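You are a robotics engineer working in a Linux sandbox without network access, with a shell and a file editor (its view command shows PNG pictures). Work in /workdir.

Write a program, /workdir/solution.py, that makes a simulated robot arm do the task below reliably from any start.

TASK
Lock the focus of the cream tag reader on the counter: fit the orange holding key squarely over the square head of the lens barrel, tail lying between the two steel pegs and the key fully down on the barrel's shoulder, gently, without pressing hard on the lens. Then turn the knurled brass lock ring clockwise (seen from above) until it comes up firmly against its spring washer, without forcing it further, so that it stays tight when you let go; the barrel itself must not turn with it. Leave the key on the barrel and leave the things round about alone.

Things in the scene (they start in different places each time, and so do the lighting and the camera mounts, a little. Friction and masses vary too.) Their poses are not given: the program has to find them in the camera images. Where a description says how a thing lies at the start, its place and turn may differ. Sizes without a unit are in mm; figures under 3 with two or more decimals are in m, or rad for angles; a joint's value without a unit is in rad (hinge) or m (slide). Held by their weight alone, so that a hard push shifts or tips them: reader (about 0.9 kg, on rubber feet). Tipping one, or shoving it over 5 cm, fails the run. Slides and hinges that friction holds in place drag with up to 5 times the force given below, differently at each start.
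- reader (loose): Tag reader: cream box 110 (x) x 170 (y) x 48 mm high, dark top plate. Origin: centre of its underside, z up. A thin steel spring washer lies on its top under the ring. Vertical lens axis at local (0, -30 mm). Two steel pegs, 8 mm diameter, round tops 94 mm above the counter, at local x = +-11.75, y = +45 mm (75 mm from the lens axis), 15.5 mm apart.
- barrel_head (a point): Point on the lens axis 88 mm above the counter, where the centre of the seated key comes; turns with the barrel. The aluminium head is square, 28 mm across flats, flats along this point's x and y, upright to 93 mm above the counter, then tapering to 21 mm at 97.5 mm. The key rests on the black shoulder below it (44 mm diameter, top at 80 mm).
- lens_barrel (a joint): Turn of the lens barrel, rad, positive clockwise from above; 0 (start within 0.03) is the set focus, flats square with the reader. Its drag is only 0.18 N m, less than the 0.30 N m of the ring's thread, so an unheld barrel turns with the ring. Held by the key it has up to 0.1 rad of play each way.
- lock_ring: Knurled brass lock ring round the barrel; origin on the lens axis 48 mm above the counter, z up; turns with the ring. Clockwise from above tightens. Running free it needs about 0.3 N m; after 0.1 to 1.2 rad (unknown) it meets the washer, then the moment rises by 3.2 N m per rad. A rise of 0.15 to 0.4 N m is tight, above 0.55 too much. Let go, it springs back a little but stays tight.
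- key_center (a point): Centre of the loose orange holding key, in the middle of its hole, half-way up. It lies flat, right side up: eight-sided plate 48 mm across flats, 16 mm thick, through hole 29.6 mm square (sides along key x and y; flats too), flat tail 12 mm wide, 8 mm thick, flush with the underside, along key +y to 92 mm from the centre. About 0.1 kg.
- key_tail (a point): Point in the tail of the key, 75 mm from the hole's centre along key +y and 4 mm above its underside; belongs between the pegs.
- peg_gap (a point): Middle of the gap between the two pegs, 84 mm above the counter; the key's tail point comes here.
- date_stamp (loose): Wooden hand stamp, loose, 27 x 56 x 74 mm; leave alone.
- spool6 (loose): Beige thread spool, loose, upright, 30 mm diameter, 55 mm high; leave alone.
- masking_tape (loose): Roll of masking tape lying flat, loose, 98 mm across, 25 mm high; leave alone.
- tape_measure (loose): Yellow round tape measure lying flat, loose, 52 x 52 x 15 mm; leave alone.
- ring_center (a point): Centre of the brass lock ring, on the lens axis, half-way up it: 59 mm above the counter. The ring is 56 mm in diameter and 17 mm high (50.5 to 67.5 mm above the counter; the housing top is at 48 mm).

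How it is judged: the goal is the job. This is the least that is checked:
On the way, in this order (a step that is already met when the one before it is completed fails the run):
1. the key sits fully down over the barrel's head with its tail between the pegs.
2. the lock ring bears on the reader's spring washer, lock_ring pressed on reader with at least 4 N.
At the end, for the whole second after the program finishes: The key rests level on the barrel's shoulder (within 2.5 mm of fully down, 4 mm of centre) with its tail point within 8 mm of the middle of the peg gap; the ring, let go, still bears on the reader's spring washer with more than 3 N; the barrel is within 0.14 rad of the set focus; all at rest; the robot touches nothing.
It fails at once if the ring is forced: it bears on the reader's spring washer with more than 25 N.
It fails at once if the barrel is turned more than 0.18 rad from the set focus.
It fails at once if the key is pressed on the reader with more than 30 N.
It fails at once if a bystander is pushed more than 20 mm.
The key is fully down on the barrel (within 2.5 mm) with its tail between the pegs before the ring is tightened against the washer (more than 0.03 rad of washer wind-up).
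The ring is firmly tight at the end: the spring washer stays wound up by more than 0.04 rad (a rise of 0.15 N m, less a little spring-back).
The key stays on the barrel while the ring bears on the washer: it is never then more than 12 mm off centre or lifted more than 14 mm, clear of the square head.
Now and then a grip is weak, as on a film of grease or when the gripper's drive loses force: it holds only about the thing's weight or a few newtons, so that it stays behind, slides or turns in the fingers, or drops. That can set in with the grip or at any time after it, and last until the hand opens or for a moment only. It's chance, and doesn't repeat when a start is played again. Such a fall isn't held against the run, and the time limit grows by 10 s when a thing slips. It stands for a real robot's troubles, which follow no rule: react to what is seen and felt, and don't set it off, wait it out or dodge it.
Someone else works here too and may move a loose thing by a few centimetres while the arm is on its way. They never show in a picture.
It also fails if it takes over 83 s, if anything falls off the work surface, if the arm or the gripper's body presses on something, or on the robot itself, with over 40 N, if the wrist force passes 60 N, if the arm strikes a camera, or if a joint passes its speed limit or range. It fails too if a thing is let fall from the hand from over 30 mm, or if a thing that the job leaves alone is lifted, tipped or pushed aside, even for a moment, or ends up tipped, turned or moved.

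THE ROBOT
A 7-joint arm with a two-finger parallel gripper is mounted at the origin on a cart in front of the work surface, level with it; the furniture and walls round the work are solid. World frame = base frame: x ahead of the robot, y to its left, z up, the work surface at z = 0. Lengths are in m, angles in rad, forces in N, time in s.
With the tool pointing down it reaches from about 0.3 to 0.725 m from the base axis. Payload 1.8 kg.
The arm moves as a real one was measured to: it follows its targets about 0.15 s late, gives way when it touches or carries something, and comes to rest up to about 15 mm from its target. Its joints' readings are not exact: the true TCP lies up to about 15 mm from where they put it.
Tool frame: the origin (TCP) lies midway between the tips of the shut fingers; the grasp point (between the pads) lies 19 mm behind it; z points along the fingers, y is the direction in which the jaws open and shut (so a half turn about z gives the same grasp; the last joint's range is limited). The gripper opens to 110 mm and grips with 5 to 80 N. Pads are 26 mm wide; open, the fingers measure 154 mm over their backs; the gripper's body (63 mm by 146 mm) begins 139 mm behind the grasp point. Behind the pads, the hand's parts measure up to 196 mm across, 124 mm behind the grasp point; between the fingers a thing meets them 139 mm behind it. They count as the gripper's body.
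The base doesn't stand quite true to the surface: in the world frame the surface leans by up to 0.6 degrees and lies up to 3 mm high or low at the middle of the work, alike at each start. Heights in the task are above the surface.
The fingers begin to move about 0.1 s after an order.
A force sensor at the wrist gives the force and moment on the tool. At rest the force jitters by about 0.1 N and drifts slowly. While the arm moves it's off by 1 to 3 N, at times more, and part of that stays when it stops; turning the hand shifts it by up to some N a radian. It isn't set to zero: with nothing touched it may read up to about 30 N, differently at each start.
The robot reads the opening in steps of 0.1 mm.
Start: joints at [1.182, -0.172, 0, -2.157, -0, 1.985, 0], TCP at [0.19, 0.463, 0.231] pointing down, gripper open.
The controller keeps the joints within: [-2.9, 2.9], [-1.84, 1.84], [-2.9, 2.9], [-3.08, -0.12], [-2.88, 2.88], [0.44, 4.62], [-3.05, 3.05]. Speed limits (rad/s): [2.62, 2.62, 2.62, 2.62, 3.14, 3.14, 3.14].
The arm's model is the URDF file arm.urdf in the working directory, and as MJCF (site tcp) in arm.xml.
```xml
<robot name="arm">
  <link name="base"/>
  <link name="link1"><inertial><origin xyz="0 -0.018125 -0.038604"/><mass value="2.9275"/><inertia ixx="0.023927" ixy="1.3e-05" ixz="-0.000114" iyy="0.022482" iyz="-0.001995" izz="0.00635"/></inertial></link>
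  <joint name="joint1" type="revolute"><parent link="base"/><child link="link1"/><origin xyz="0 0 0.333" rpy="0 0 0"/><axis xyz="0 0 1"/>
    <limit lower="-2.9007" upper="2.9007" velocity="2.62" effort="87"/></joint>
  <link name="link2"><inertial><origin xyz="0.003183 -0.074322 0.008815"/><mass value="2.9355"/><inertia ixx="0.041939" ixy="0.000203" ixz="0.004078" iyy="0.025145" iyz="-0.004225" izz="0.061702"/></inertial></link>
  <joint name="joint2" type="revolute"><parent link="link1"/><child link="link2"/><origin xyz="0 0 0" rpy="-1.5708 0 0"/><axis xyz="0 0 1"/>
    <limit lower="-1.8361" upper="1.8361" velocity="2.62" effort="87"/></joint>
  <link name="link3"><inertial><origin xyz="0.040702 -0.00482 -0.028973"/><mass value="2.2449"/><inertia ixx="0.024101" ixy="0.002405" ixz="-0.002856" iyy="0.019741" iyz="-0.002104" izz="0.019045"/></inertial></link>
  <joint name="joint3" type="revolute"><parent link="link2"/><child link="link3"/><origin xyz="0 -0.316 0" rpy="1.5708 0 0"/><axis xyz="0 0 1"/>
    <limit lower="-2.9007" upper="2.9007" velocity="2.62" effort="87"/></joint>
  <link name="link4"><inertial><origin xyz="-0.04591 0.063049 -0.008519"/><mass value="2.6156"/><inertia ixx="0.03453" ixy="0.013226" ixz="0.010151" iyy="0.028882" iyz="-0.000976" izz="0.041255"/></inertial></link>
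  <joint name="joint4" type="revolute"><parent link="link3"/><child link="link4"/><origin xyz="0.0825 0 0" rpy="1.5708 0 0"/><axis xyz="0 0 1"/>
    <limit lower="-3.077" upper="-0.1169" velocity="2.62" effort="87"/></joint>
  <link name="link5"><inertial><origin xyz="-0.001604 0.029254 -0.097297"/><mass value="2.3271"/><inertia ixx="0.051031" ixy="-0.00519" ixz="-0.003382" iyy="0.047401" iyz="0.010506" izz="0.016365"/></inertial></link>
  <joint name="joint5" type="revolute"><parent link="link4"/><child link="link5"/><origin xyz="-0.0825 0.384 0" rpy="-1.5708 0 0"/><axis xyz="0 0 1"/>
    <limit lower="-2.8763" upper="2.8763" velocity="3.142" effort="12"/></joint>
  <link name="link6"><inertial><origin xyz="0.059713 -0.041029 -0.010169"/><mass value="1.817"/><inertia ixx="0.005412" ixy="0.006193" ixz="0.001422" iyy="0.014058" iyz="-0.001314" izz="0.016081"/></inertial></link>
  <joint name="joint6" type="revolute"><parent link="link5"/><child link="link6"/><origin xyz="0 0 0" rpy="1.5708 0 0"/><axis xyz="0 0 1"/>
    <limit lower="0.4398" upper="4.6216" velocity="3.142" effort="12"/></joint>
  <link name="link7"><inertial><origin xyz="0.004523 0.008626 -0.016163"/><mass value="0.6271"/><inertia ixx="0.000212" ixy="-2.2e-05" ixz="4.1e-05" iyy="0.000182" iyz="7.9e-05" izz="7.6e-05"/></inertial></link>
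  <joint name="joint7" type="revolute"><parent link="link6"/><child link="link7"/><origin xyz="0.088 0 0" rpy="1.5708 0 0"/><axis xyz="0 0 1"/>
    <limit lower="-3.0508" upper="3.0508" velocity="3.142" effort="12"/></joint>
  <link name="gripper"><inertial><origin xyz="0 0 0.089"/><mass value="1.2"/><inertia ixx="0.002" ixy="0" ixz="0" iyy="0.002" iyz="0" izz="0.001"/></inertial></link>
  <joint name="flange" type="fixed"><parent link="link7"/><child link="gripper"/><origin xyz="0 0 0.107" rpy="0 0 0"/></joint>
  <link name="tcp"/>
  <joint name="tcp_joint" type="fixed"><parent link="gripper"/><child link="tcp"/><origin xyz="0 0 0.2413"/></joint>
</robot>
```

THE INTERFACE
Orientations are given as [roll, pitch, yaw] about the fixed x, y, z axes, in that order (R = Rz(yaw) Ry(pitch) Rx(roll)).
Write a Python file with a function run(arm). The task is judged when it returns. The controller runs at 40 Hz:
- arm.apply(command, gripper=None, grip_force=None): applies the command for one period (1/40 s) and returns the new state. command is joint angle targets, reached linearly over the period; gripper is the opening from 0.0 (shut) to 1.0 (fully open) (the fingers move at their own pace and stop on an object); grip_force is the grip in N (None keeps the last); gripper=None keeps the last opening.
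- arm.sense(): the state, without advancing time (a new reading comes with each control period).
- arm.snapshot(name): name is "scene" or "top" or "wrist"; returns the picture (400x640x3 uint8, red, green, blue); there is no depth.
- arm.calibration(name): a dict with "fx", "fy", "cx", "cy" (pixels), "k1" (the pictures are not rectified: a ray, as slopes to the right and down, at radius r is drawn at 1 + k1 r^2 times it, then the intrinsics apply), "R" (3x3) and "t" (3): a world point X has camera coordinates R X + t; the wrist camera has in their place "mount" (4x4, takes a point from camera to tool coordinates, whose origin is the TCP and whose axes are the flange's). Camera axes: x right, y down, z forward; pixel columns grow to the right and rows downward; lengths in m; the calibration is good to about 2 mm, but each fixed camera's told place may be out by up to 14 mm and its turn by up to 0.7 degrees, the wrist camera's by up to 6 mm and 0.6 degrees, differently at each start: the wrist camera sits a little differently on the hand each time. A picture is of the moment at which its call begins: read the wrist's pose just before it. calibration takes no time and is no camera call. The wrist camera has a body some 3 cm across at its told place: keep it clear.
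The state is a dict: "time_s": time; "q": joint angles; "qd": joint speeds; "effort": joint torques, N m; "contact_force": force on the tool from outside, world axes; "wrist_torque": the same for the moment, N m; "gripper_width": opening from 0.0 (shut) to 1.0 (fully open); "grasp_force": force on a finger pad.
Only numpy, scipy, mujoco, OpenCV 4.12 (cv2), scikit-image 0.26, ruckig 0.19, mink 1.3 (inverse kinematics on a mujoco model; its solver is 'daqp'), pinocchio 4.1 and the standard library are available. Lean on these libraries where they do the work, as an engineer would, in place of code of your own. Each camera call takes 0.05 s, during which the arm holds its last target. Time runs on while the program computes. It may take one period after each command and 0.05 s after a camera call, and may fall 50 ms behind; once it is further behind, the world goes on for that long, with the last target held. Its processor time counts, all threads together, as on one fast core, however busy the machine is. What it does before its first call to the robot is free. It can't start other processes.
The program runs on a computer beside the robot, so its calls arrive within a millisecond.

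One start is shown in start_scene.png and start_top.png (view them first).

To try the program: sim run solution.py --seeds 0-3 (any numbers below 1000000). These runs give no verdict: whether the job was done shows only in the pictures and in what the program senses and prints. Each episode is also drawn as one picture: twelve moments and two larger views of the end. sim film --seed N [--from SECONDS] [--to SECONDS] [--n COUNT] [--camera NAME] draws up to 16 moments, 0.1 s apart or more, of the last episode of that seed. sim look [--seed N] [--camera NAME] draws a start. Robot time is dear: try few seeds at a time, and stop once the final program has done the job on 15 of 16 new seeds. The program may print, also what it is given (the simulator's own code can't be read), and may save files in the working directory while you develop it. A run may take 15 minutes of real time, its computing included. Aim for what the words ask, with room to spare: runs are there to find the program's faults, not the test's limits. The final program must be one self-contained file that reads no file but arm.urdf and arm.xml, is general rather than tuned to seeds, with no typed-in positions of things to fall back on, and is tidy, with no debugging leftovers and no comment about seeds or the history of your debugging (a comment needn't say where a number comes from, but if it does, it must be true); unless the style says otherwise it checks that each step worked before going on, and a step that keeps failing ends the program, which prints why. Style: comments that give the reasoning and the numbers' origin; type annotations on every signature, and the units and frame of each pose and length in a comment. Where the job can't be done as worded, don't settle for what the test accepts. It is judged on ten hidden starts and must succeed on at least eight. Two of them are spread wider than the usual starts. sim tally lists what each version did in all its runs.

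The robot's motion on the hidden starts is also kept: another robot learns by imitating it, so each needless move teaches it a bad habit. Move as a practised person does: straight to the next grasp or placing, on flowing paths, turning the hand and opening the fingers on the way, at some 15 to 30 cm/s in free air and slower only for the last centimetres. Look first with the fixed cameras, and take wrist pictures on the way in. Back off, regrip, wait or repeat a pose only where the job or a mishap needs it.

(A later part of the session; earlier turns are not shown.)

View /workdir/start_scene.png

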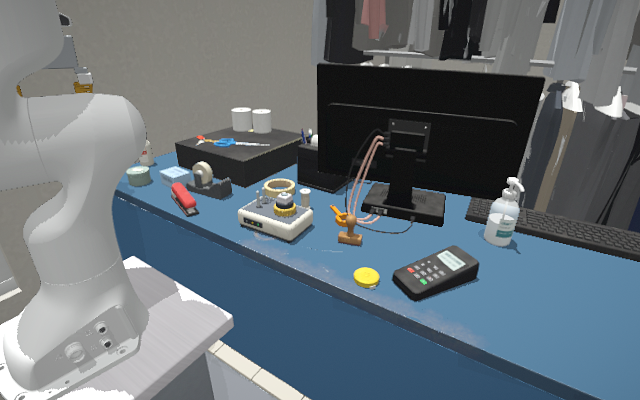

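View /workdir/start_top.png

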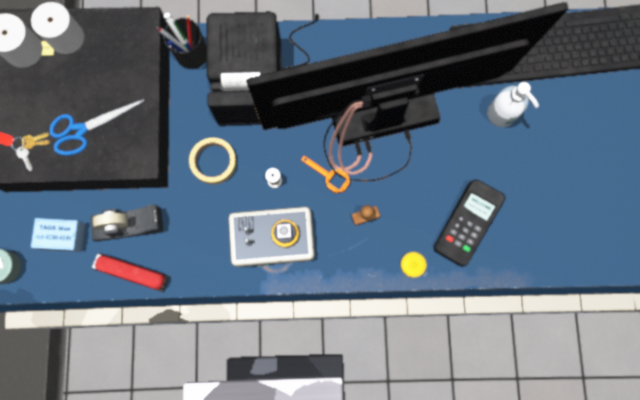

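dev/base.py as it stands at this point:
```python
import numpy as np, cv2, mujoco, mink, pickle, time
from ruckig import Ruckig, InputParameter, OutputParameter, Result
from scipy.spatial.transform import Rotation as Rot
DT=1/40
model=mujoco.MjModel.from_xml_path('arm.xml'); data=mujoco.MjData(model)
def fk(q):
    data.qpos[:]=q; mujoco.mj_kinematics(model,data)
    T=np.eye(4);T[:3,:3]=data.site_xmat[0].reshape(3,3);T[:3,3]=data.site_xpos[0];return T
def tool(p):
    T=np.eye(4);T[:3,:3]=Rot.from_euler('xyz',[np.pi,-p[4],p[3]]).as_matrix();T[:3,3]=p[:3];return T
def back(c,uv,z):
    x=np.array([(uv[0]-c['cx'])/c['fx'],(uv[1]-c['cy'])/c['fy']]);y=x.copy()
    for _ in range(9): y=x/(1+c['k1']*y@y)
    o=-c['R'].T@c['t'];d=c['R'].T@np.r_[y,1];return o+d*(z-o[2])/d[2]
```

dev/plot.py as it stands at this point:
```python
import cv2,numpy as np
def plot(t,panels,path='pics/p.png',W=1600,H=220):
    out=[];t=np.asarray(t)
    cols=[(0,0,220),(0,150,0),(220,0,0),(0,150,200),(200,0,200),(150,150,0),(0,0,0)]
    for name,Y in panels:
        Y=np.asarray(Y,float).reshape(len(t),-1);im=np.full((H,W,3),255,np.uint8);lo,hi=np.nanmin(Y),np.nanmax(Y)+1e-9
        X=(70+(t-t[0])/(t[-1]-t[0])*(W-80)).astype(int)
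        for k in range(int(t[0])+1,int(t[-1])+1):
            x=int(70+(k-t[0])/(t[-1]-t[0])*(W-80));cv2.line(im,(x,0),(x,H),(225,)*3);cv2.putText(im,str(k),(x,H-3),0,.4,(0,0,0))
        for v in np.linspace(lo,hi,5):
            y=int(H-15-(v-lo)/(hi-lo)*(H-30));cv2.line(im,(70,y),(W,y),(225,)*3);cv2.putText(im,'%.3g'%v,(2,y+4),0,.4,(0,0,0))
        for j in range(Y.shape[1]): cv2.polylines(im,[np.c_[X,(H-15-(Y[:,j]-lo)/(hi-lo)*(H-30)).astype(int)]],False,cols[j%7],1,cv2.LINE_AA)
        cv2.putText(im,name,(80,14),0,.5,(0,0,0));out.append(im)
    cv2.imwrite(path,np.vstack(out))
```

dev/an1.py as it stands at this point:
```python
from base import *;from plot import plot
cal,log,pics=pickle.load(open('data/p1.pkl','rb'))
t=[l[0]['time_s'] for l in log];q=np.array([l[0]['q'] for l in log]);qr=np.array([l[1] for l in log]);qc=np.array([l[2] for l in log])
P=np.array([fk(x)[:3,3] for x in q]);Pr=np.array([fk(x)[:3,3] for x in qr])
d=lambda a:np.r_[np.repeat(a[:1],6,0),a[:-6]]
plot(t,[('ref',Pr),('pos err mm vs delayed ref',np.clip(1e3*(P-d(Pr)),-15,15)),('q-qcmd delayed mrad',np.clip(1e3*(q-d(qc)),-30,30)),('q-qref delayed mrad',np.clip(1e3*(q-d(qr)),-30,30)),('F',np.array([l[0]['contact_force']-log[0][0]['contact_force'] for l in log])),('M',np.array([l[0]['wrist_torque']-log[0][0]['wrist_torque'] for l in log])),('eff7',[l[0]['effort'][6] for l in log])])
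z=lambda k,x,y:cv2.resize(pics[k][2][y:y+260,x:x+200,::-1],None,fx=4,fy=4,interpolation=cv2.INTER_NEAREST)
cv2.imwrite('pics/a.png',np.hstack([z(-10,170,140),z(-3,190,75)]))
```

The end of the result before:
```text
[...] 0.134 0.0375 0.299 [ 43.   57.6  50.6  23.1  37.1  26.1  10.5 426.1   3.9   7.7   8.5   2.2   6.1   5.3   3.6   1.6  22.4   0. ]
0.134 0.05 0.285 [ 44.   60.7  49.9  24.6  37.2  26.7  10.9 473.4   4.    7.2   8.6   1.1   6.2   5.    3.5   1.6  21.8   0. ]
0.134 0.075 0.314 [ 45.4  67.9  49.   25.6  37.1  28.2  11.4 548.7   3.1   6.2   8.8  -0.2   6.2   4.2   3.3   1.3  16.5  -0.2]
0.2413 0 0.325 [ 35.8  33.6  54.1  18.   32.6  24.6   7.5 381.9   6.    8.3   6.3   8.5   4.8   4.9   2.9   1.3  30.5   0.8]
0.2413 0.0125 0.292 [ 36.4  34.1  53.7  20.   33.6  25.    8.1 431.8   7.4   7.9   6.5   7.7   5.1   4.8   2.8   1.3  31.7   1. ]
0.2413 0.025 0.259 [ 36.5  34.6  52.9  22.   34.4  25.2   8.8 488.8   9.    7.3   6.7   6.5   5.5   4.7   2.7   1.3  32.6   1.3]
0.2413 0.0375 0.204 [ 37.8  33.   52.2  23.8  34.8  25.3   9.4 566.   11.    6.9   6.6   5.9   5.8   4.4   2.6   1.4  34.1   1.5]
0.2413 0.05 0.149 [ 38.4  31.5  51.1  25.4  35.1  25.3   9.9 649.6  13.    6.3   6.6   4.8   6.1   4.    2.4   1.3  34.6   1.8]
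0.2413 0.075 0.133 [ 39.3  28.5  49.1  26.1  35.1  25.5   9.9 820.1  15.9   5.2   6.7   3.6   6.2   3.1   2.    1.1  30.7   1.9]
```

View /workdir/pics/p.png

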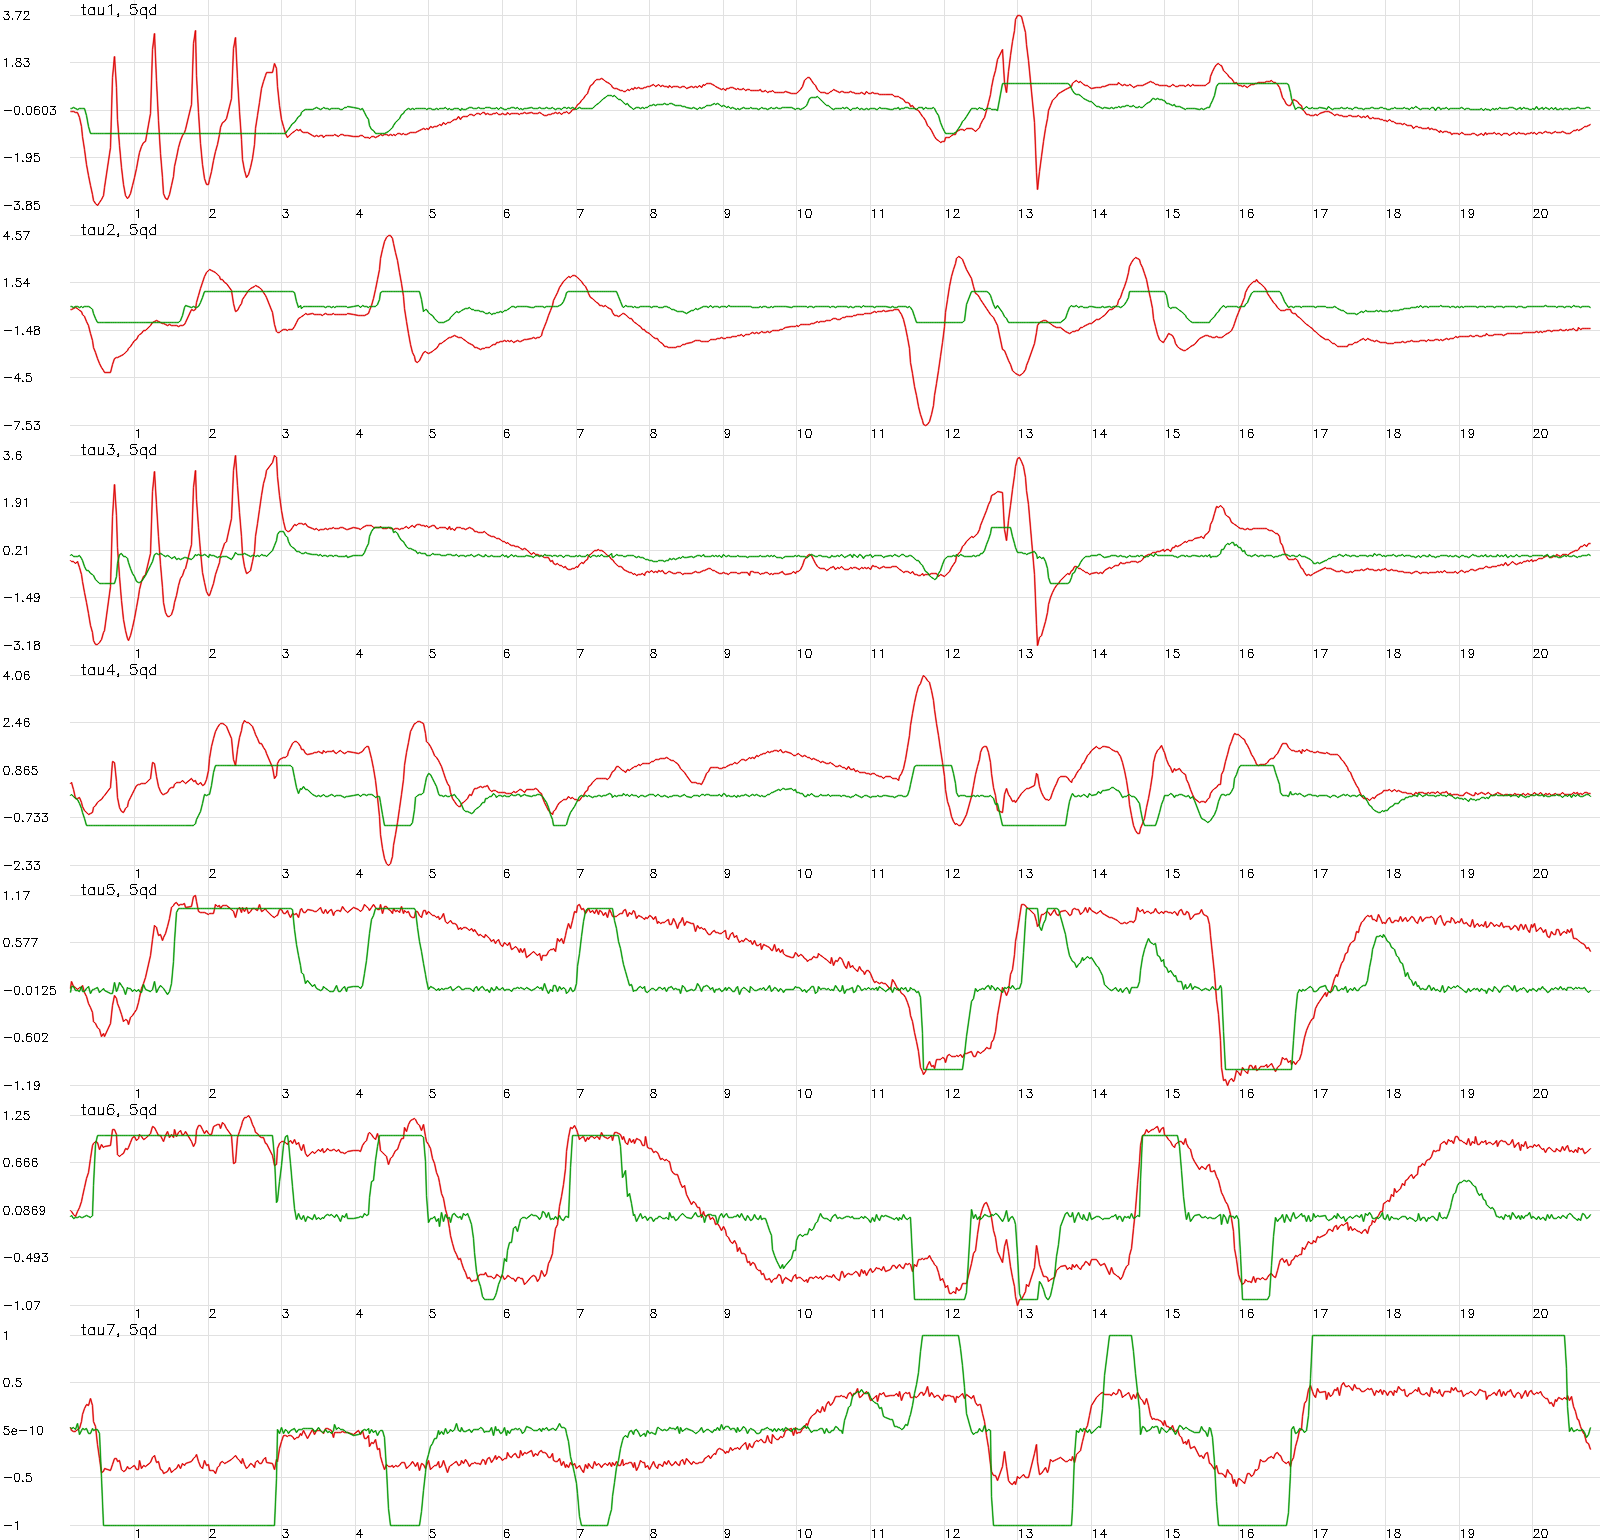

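```bash
cd /workdir; cat > dev/replica.py <<'E'
from base import *
KQ=np.array([40,30,50,25,35,25,10.]);KX=np.array([750]*3+[15.]*3);DQ=np.array([4,6,5,5,3,2,1.]);DX=np.array([37]*3+[2.]*3)
class Rep:
    H=0.0025
    def __init__(s,q0,fr,bias,visc,delay):
        s.m=mujoco.MjModel.from_xml_path('arm.xml');s.m.opt.timestep=s.H;s.m.dof_frictionloss[:]=fr;s.m.dof_damping[:]=visc;s.m.opt.integrator=3
        s.m.dof_solimp[:,:2]=[.999,.9999];s.m.dof_solref[:,0]=.005
        s.d=mujoco.MjData(s.m);s.d.qpos[:]=q0;s.bias=bias;s.delay=delay;s.buf=[np.array(q0)]*60;s.last=np.array(q0);s.J=np.zeros((6,7));s.ext=np.zeros(6)
    def sense(s): return dict(q=s.d.qpos.copy()+np.random.randn(7)*2e-5,qd=s.d.qvel.copy()+np.random.randn(7)*.002,time_s=s.d.time,contact_force=np.zeros(3),wrist_torque=np.zeros(3),gripper_width=1.,grasp_force=0.)
    def apply(s,c,gripper=None,grip_force=None):
        n=int(s.delay/s.H);a=s.delay/s.H-n
        for k in range(10):
            s.buf.append(s.last+(c-s.last)*(k+1)/10);qt=s.buf[-1-n]*(1-a)+a*s.buf[-2-n]
            mujoco.mj_step1(s.m,s.d);mujoco.mj_jacSite(s.m,s.d,s.J[:3],s.J[3:],0);J=s.J;e=qt-s.d.qpos;v=s.d.qvel
            s.d.qfrc_applied[:]=s.d.qfrc_bias+KQ*e-DQ*v+J.T@(KX*(J@e)-DX*(J@v)+s.ext)+s.bias
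            mujoco.mj_step2(s.m,s.d)
        s.last=np.array(c);return s.sense()
    def hold(s): s.apply(s.last);s.apply(s.last)
if __name__=='__main__':
    from scipy.optimize import least_squares
    np.set_printoptions(precision=3,suppress=True,linewidth=160)
    cal,log,pics=pickle.load(open('data/p1.pkl','rb'))
    t=np.array([l[0]['time_s'] for l in log]);q=np.array([l[0]['q'] for l in log]);qc=np.array([l[2] for l in log])
    def res(x):
        r=Rep(q[0],x[:7],x[7:14],x[14:21],x[21]);out=[]
        for k in range(len(t)):
            while r.d.time<t[k]-t[0]-.012:r.apply(r.last)
            r.apply(qc[k]);out.append(r.d.qpos-q[k])
        return np.ravel(out)*1e3
    x0=np.r_[.8,1.2,.75,.65,.95,.85,.36,0,.5,0,-.7,0,-.1,0,[.1]*7,.062]
    print(res(x0).reshape(-1,7).std(0))
    o=least_squares(res,x0,diff_step=None,x_scale=np.r_[[.1]*21,.005],max_nfev=8,bounds=(np.r_[[0]*7,[-3]*7,[0]*7,.03],np.r_[[3]*21,.1]))
    print(o.x,o.fun.reshape(-1,7).std(0));np.save('data/rep.npy',o.x)
E
time python dev/replica.py
```

```text
[ 6.312  5.983  7.59   5.702  4.27  10.895  3.618]
[ 1.058  1.315  0.615  0.087  1.066  1.043  0.298 -0.428  0.786 -0.757 -0.661 -0.173 -0.142  0.022  1.264  0.     0.21   0.     0.     1.653  0.293  0.064] [3.012 5.362 3.621 6.043 4.493 5.026 3.814]

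real	1m6.559s
user	1m9.014s
sys	0m0.288s
```

```bash
cd /workdir; cat > dev/tune.py <<'E'
from replica import *;from plot import plot
import sys
np.set_printoptions(precision=2,suppress=True,linewidth=160)
q0=np.array([1.182,-.172,0,-2.157,0,1.985,0])
F=np.array([.85,1.2,.7,.6,.95,.85,.35]);B=np.array([0,-.6,0,.65,0,.1,0])
def ref():
    cfg=mink.Configuration(model);cfg.update(q0)
    ft=mink.FrameTask('tcp','site',1.,.3,lm_damping=1e-6);pt=mink.PostureTask(model,np.array([0,0,.01,0,0,0,0]));pt.set_target(q0)
    otg=Ruckig(5,DT);i=InputParameter(5);o=OutputParameter(5);T=fk(q0);i.current_position=[*T[:3,3],1.182,0]
    i.max_acceleration=[.6,.6,.6,3,2];i.max_jerk=[4,4,4,20,20];Q=[];W=[]
    for p,v,h,w in [([.53,-.15,.12,.3,.17],.28,0,0),([.533,-.152,.04,.3,.17],.12,0,.3),([.531,-.151,.005,.31,.17],.05,.6,1),([.53,-.15,.12,.3,.17],.2,0,0),([.47,0,.12,1.4,.17],.25,.2,.2),([.472,.002,.105,1.41,.17],.04,.2,1),([.471,.002,.085,1.41,.17],.025,.6,1),([.471,.002,.055,2.1,0],.05,.6,.5)]:
        i.target_position=p;i.max_velocity=[v,v,v,1.2,.6];n=0
        while n<=h*40:
            n+=otg.update(i,o)==Result.Finished;o.pass_to_input(i);ft.set_target(mink.SE3.from_matrix(tool(o.new_position)))
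            for _ in range(2): cfg.integrate_inplace(mink.solve_ik(cfg,[ft,pt],DT,'daqp',1e-8),DT)
            Q.append(cfg.q.copy());W.append(w)
    return np.array(Q),np.array(W)
Q,W=ref();PR=np.array([fk(x)[:3,3] for x in Q])
def sim(p,k):
    kf,v0,e0,kp,ki,kd,lag=p
    rng=np.random.default_rng(k)
    x=np.load('data/rep.npy')
    r=Rep(q0,x[:7],x[7:14],x[14:21],x[21]) if k==0 else Rep(q0,F*rng.uniform(.75,1.3,7),-B+rng.normal(0,.25,7)*F,rng.uniform(0,.6,7)*F,rng.uniform(.055,.07))
    s=r.sense();I=np.zeros(7);out=[];J=np.zeros((6,7));M=np.zeros((7,7));ee=[]
    g=lambda n:Q[max(n,0)]
    for n in range(len(Q)):
        v=(g(n)-g(n-1))/DT;a=(g(n)-2*g(n-1)+g(n-2))/DT**2
        e=g(n-4)-s['q'];ev=(g(n-3)-g(n-5))/2/DT-s['qd']
        data.qpos[:]=Q[n];mujoco.mj_forward(model,data);mujoco.mj_jacSite(model,data,J[:3],J[3:],0);mujoco.mj_mulM(model,data,a2:=np.zeros(7),a)
        K=np.diag(KQ)+J.T@(KX[:,None]*J);D=np.diag(DQ)+J.T@(DX[:,None]*J)
        I=np.clip(I+ki*DT*KQ*e,-.6*F,.6*F)
        tau=a2+D@v+kf*F*np.clip(v/v0+e/e0,-1,1)+I+B+kp*KQ*e+kd*DQ*ev
        s=r.apply(g(n)-lag*v*DT+np.linalg.solve(K,tau));out.append(fk(s['q'])[:3,3]-PR[max(n-3,0)]);ee.append(e)
    return np.array(out)*1e3,np.array(ee)*1e3
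def cost(p):
    return np.mean([np.sqrt(np.sum((W+.01)*(sim(p,k)[0]**2).sum(1))/W.sum()) for k in range(6)])
if __name__=='__main__':
    from multiprocessing import Pool
    p=np.array([.8,.01,.003,1,2,.3,.5]);rng=np.random.default_rng(0);best=cost(p);print(best)
    with Pool(4) as P:
        for it in range(14):
            c=[p*np.exp(rng.normal(0,1,7)*[.1,.4,.4,.3,.4,.4,.3]) for _ in range(16)];r=P.map(cost,c)
            if min(r)<best:best=min(r);p=c[np.argmin(r)]
            print(round(best,2),[float('%.3g'%x) for x in p])
    plot(np.arange(len(Q))*DT,[('ref',PR)]+[('err',sim(p,k)[0]) for k in (0,1,7,8)]+[('qe',sim(p,8)[1])])
E
time OMP_NUM_THREADS=1 OPENBLAS_NUM_THREADS=1 python dev/tune.py
```

View /workdir/pics/p.png

```text
0.9863699683020055
0.65 [0.936, 0.00841, 0.00224, 1.08, 3.02, 0.32, 0.419]
0.56 [1.07, 0.00836, 0.00339, 1.64, 4.79, 0.124, 0.606]
0.56 [1.09, 0.00606, 0.00302, 1.25, 6.27, 0.143, 0.513]
0.54 [1.04, 0.0041, 0.00236, 0.921, 7.26, 0.196, 0.444]
0.49 [0.996, 0.00371, 0.000495, 1.06, 9.04, 0.397, 0.384]
0.49 [0.996, 0.00371, 0.000495, 1.06, 9.04, 0.397, 0.384]
0.47 [0.962, 0.00165, 0.000615, 1.36, 11.3, 0.573, 0.438]
0.45 [0.988, 0.00214, 0.000544, 1.37, 13.9, 1.15, 0.34]
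0.45 [0.951, 0.00262, 0.000689, 1.01, 15.7, 1.83, 0.576]
0.45 [0.951, 0.00262, 0.000689, 1.01, 15.7, 1.83, 0.576]
0.45 [0.951, 0.00262, 0.000689, 1.01, 15.7, 1.83, 0.576]
0.45 [0.981, 0.00263, 0.000643, 1.46, 10.6, 1.74, 0.415]
0.45 [0.981, 0.00263, 0.000643, 1.46, 10.6, 1.74, 0.415]
0.44 [0.952, 0.00169, 0.000518, 1.5, 12.0, 1.7, 0.393]

real	2m21.608s
user	8m17.102s
sys	0m1.212s
```

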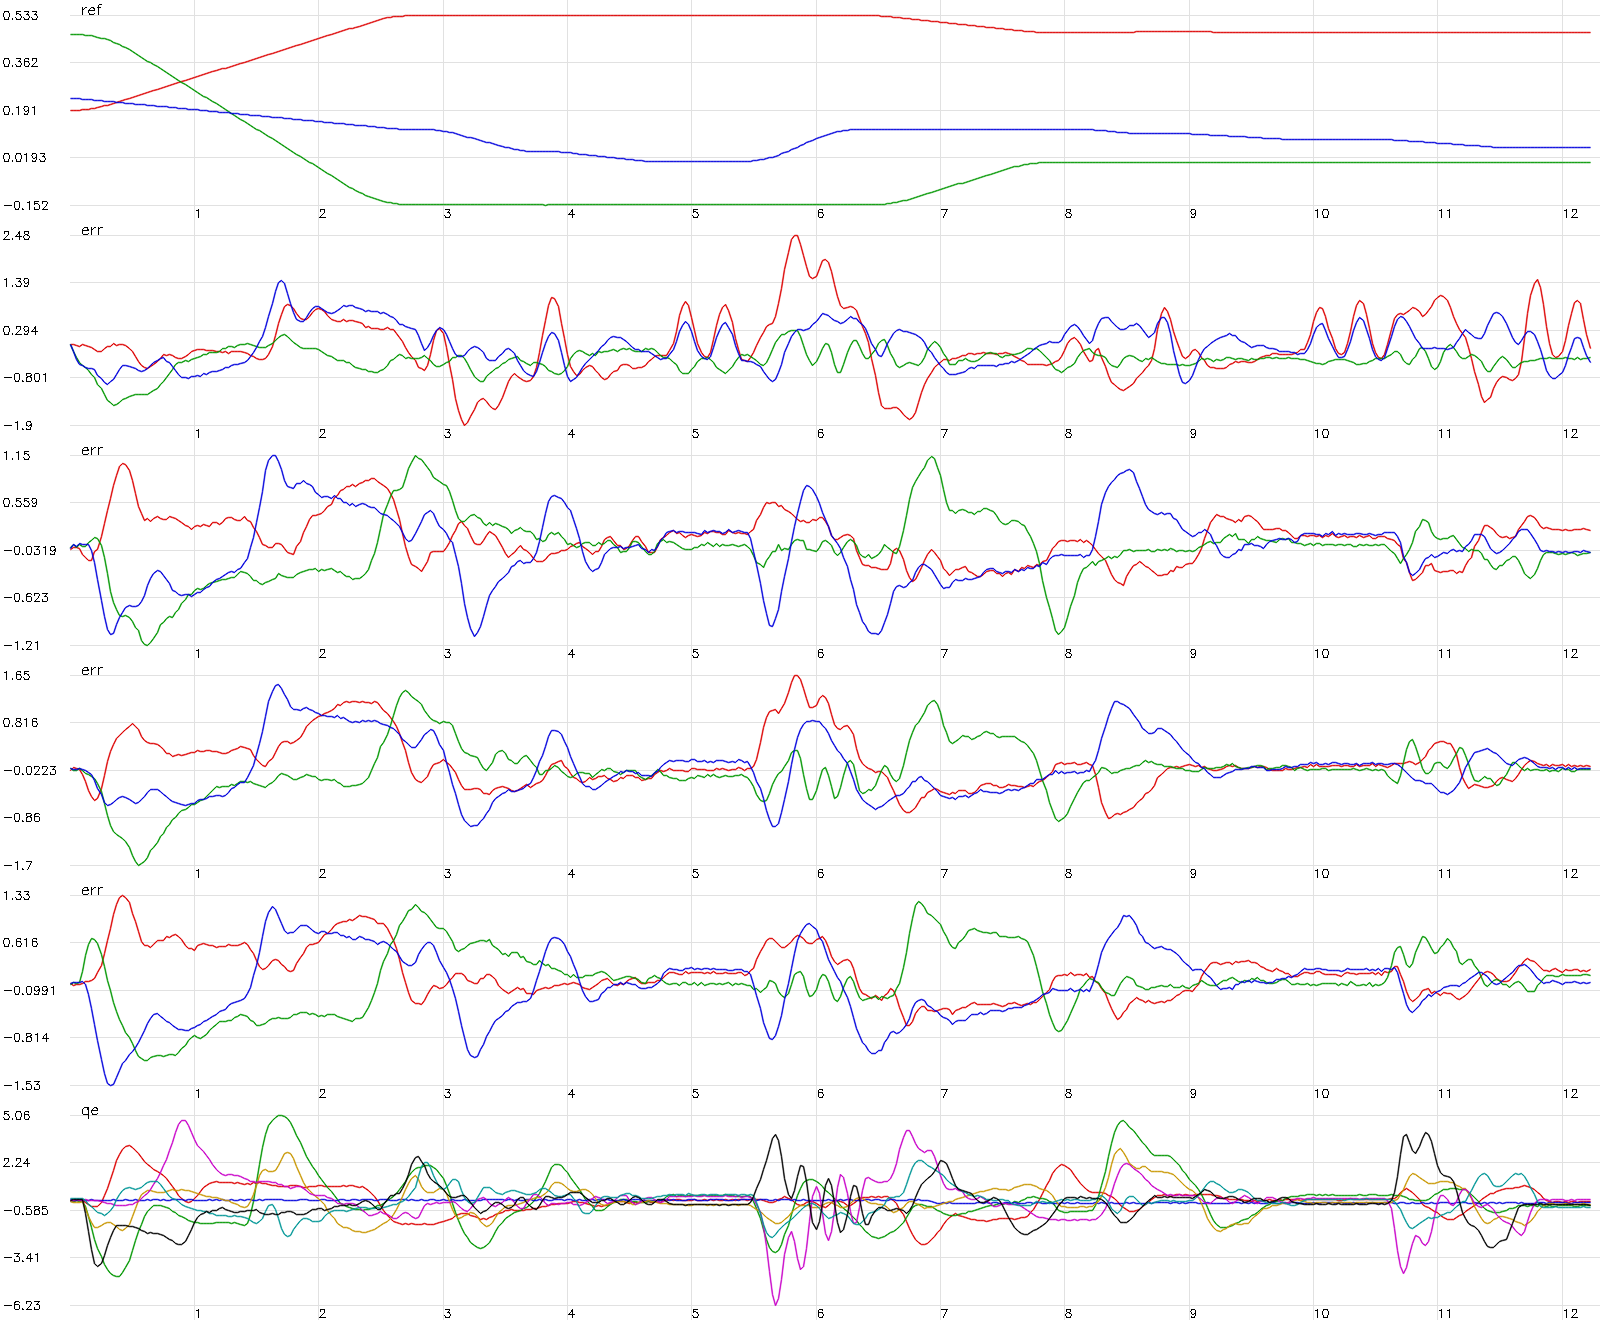

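```bash
cd /workdir; cat > dev/vis.py <<'E'
from __future__ import annotations
from dataclasses import dataclass
from typing import Any, Callable
import cv2, numpy as np
from scipy.optimize import least_squares
from scipy.spatial.transform import Rotation
Array = np.ndarray

def pose(position: Any, rotvec: Any = (0.0, 0.0, 0.0)) -> Array:
    T = np.eye(4)
    T[:3, :3] = cv2.Rodrigues(np.asarray(rotvec, float))[0]
    T[:3, 3] = position
    return T
def carry(T: Array, points: Array) -> Array:
    return points @ T[:3, :3].T + T[:3, 3]
def heading(T): return float(np.arctan2(T[1,0],T[0,0]))
inv=np.linalg.inv

class Picture:
    def __init__(self, rgb, lens, camera, hidden=None):
        self.lens, self.camera = lens, camera
        self.view = inv(camera)
        red, blue = rgb[..., 0].astype(np.float32) + 8, rgb[..., 2].astype(np.float32) + 8
        self.maps = [(red - blue) / (red + blue), 0.5 * np.log(red)]
        self.hidden = np.zeros(rgb.shape[:2], np.uint8)
    def project(self, points):
        p = carry(self.view, points)
        slope = p[..., :2] / np.maximum(p[..., 2:], 0.01)
        slope = slope * (1 + self.lens["k1"] * (slope ** 2).sum(-1, keepdims=True))
        return slope * (self.lens["fx"], self.lens["fy"]) + (self.lens["cx"], self.lens["cy"])
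    def sample(self, channel, uv):
        return cv2.remap(self.maps[channel], uv.astype(np.float32), None, cv2.INTER_LINEAR, borderMode=cv2.BORDER_REPLICATE)
    def shows(self, uv):
        return cv2.remap(self.hidden, uv.astype(np.float32), None, cv2.INTER_NEAREST, borderValue=1) == 0
WARM, LIGHT = 0, 1
def edge(a, b, n, channel):
    a,b=np.array(a,float),np.array(b,float)
    s=(np.arange(n)[:,None]+.5)/n
    return np.c_[a+s*(b-a),np.tile((b-a)/np.linalg.norm(b-a),(n,1)),np.full(n,channel)]
def measure(pic,T,E,reach,least=0.06):
    uv=pic.project(carry(T,E[:,:3]));d=pic.project(carry(T,E[:,:3]+1e-4*E[:,3:6]))-uv
    d/=np.linalg.norm(d,axis=1,keepdims=True);nrm=np.c_[-d[:,1],d[:,0]]
    s=np.arange(-reach-1.5,reach+2)
    line=uv[:,None]+s[None,:,None]*nrm[:,None]
    prof=np.where(E[:,6:]==WARM,pic.sample(WARM,line),pic.sample(LIGHT,line))
    return uv,nrm,s,prof
E
cat > dev/an3.py <<'E'
from base import *;from vis import *
cal,log,pics=pickle.load(open('data/p1.pkl','rb'))
def rect(k,c,yaw,z,half,sc=8):
    n,s,im=pics[k];p=Picture(im,cal['wrist'],fk(s['q'])@cal['wrist']['mount'])
    g=np.arange(-half*sc,half*sc)/sc*1e-3;X,Y=np.meshgrid(g,-g)
    uv=p.project(carry(pose([*c,z],[0,0,yaw]),np.dstack([X,Y,0*X])))
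    o=cv2.remap(im[:,:,::-1].copy(),uv.astype(np.float32),None,cv2.INTER_CUBIC)
    for a in range(0,2*half*sc,10*sc):cv2.line(o,(a,0),(a,12),(0,0,255));cv2.line(o,(0,a),(12,a),(0,0,255))
    return o
cv2.imwrite('pics/a.png',np.hstack([rect(-3,(.478,.035),-.29,.048,100,5),rect(-1,(.478,.035),-.29,.048,100,5)]))
n,s,im=pics[1];p=Picture(im,cal['wrist'],cal['wrist']['mount']);o=cv2.resize(im[:,:,::-1],None,fx=2.5,fy=2.5)
for y in(-.055,.055):
  for x in(-.013,.013):
    for z in np.arange(0,-.12,-.01):
        for dy in(0,-z*.2): cv2.circle(o,(p.project(np.array([x,y+np.sign(y)*dy,z]))*2.5).astype(int),2,(0,0,255),-1)
cv2.imwrite('pics/p.png',o)
E
python dev/an3.py
```

View /workdir/pics/p.png

View /workdir/pics/a.png

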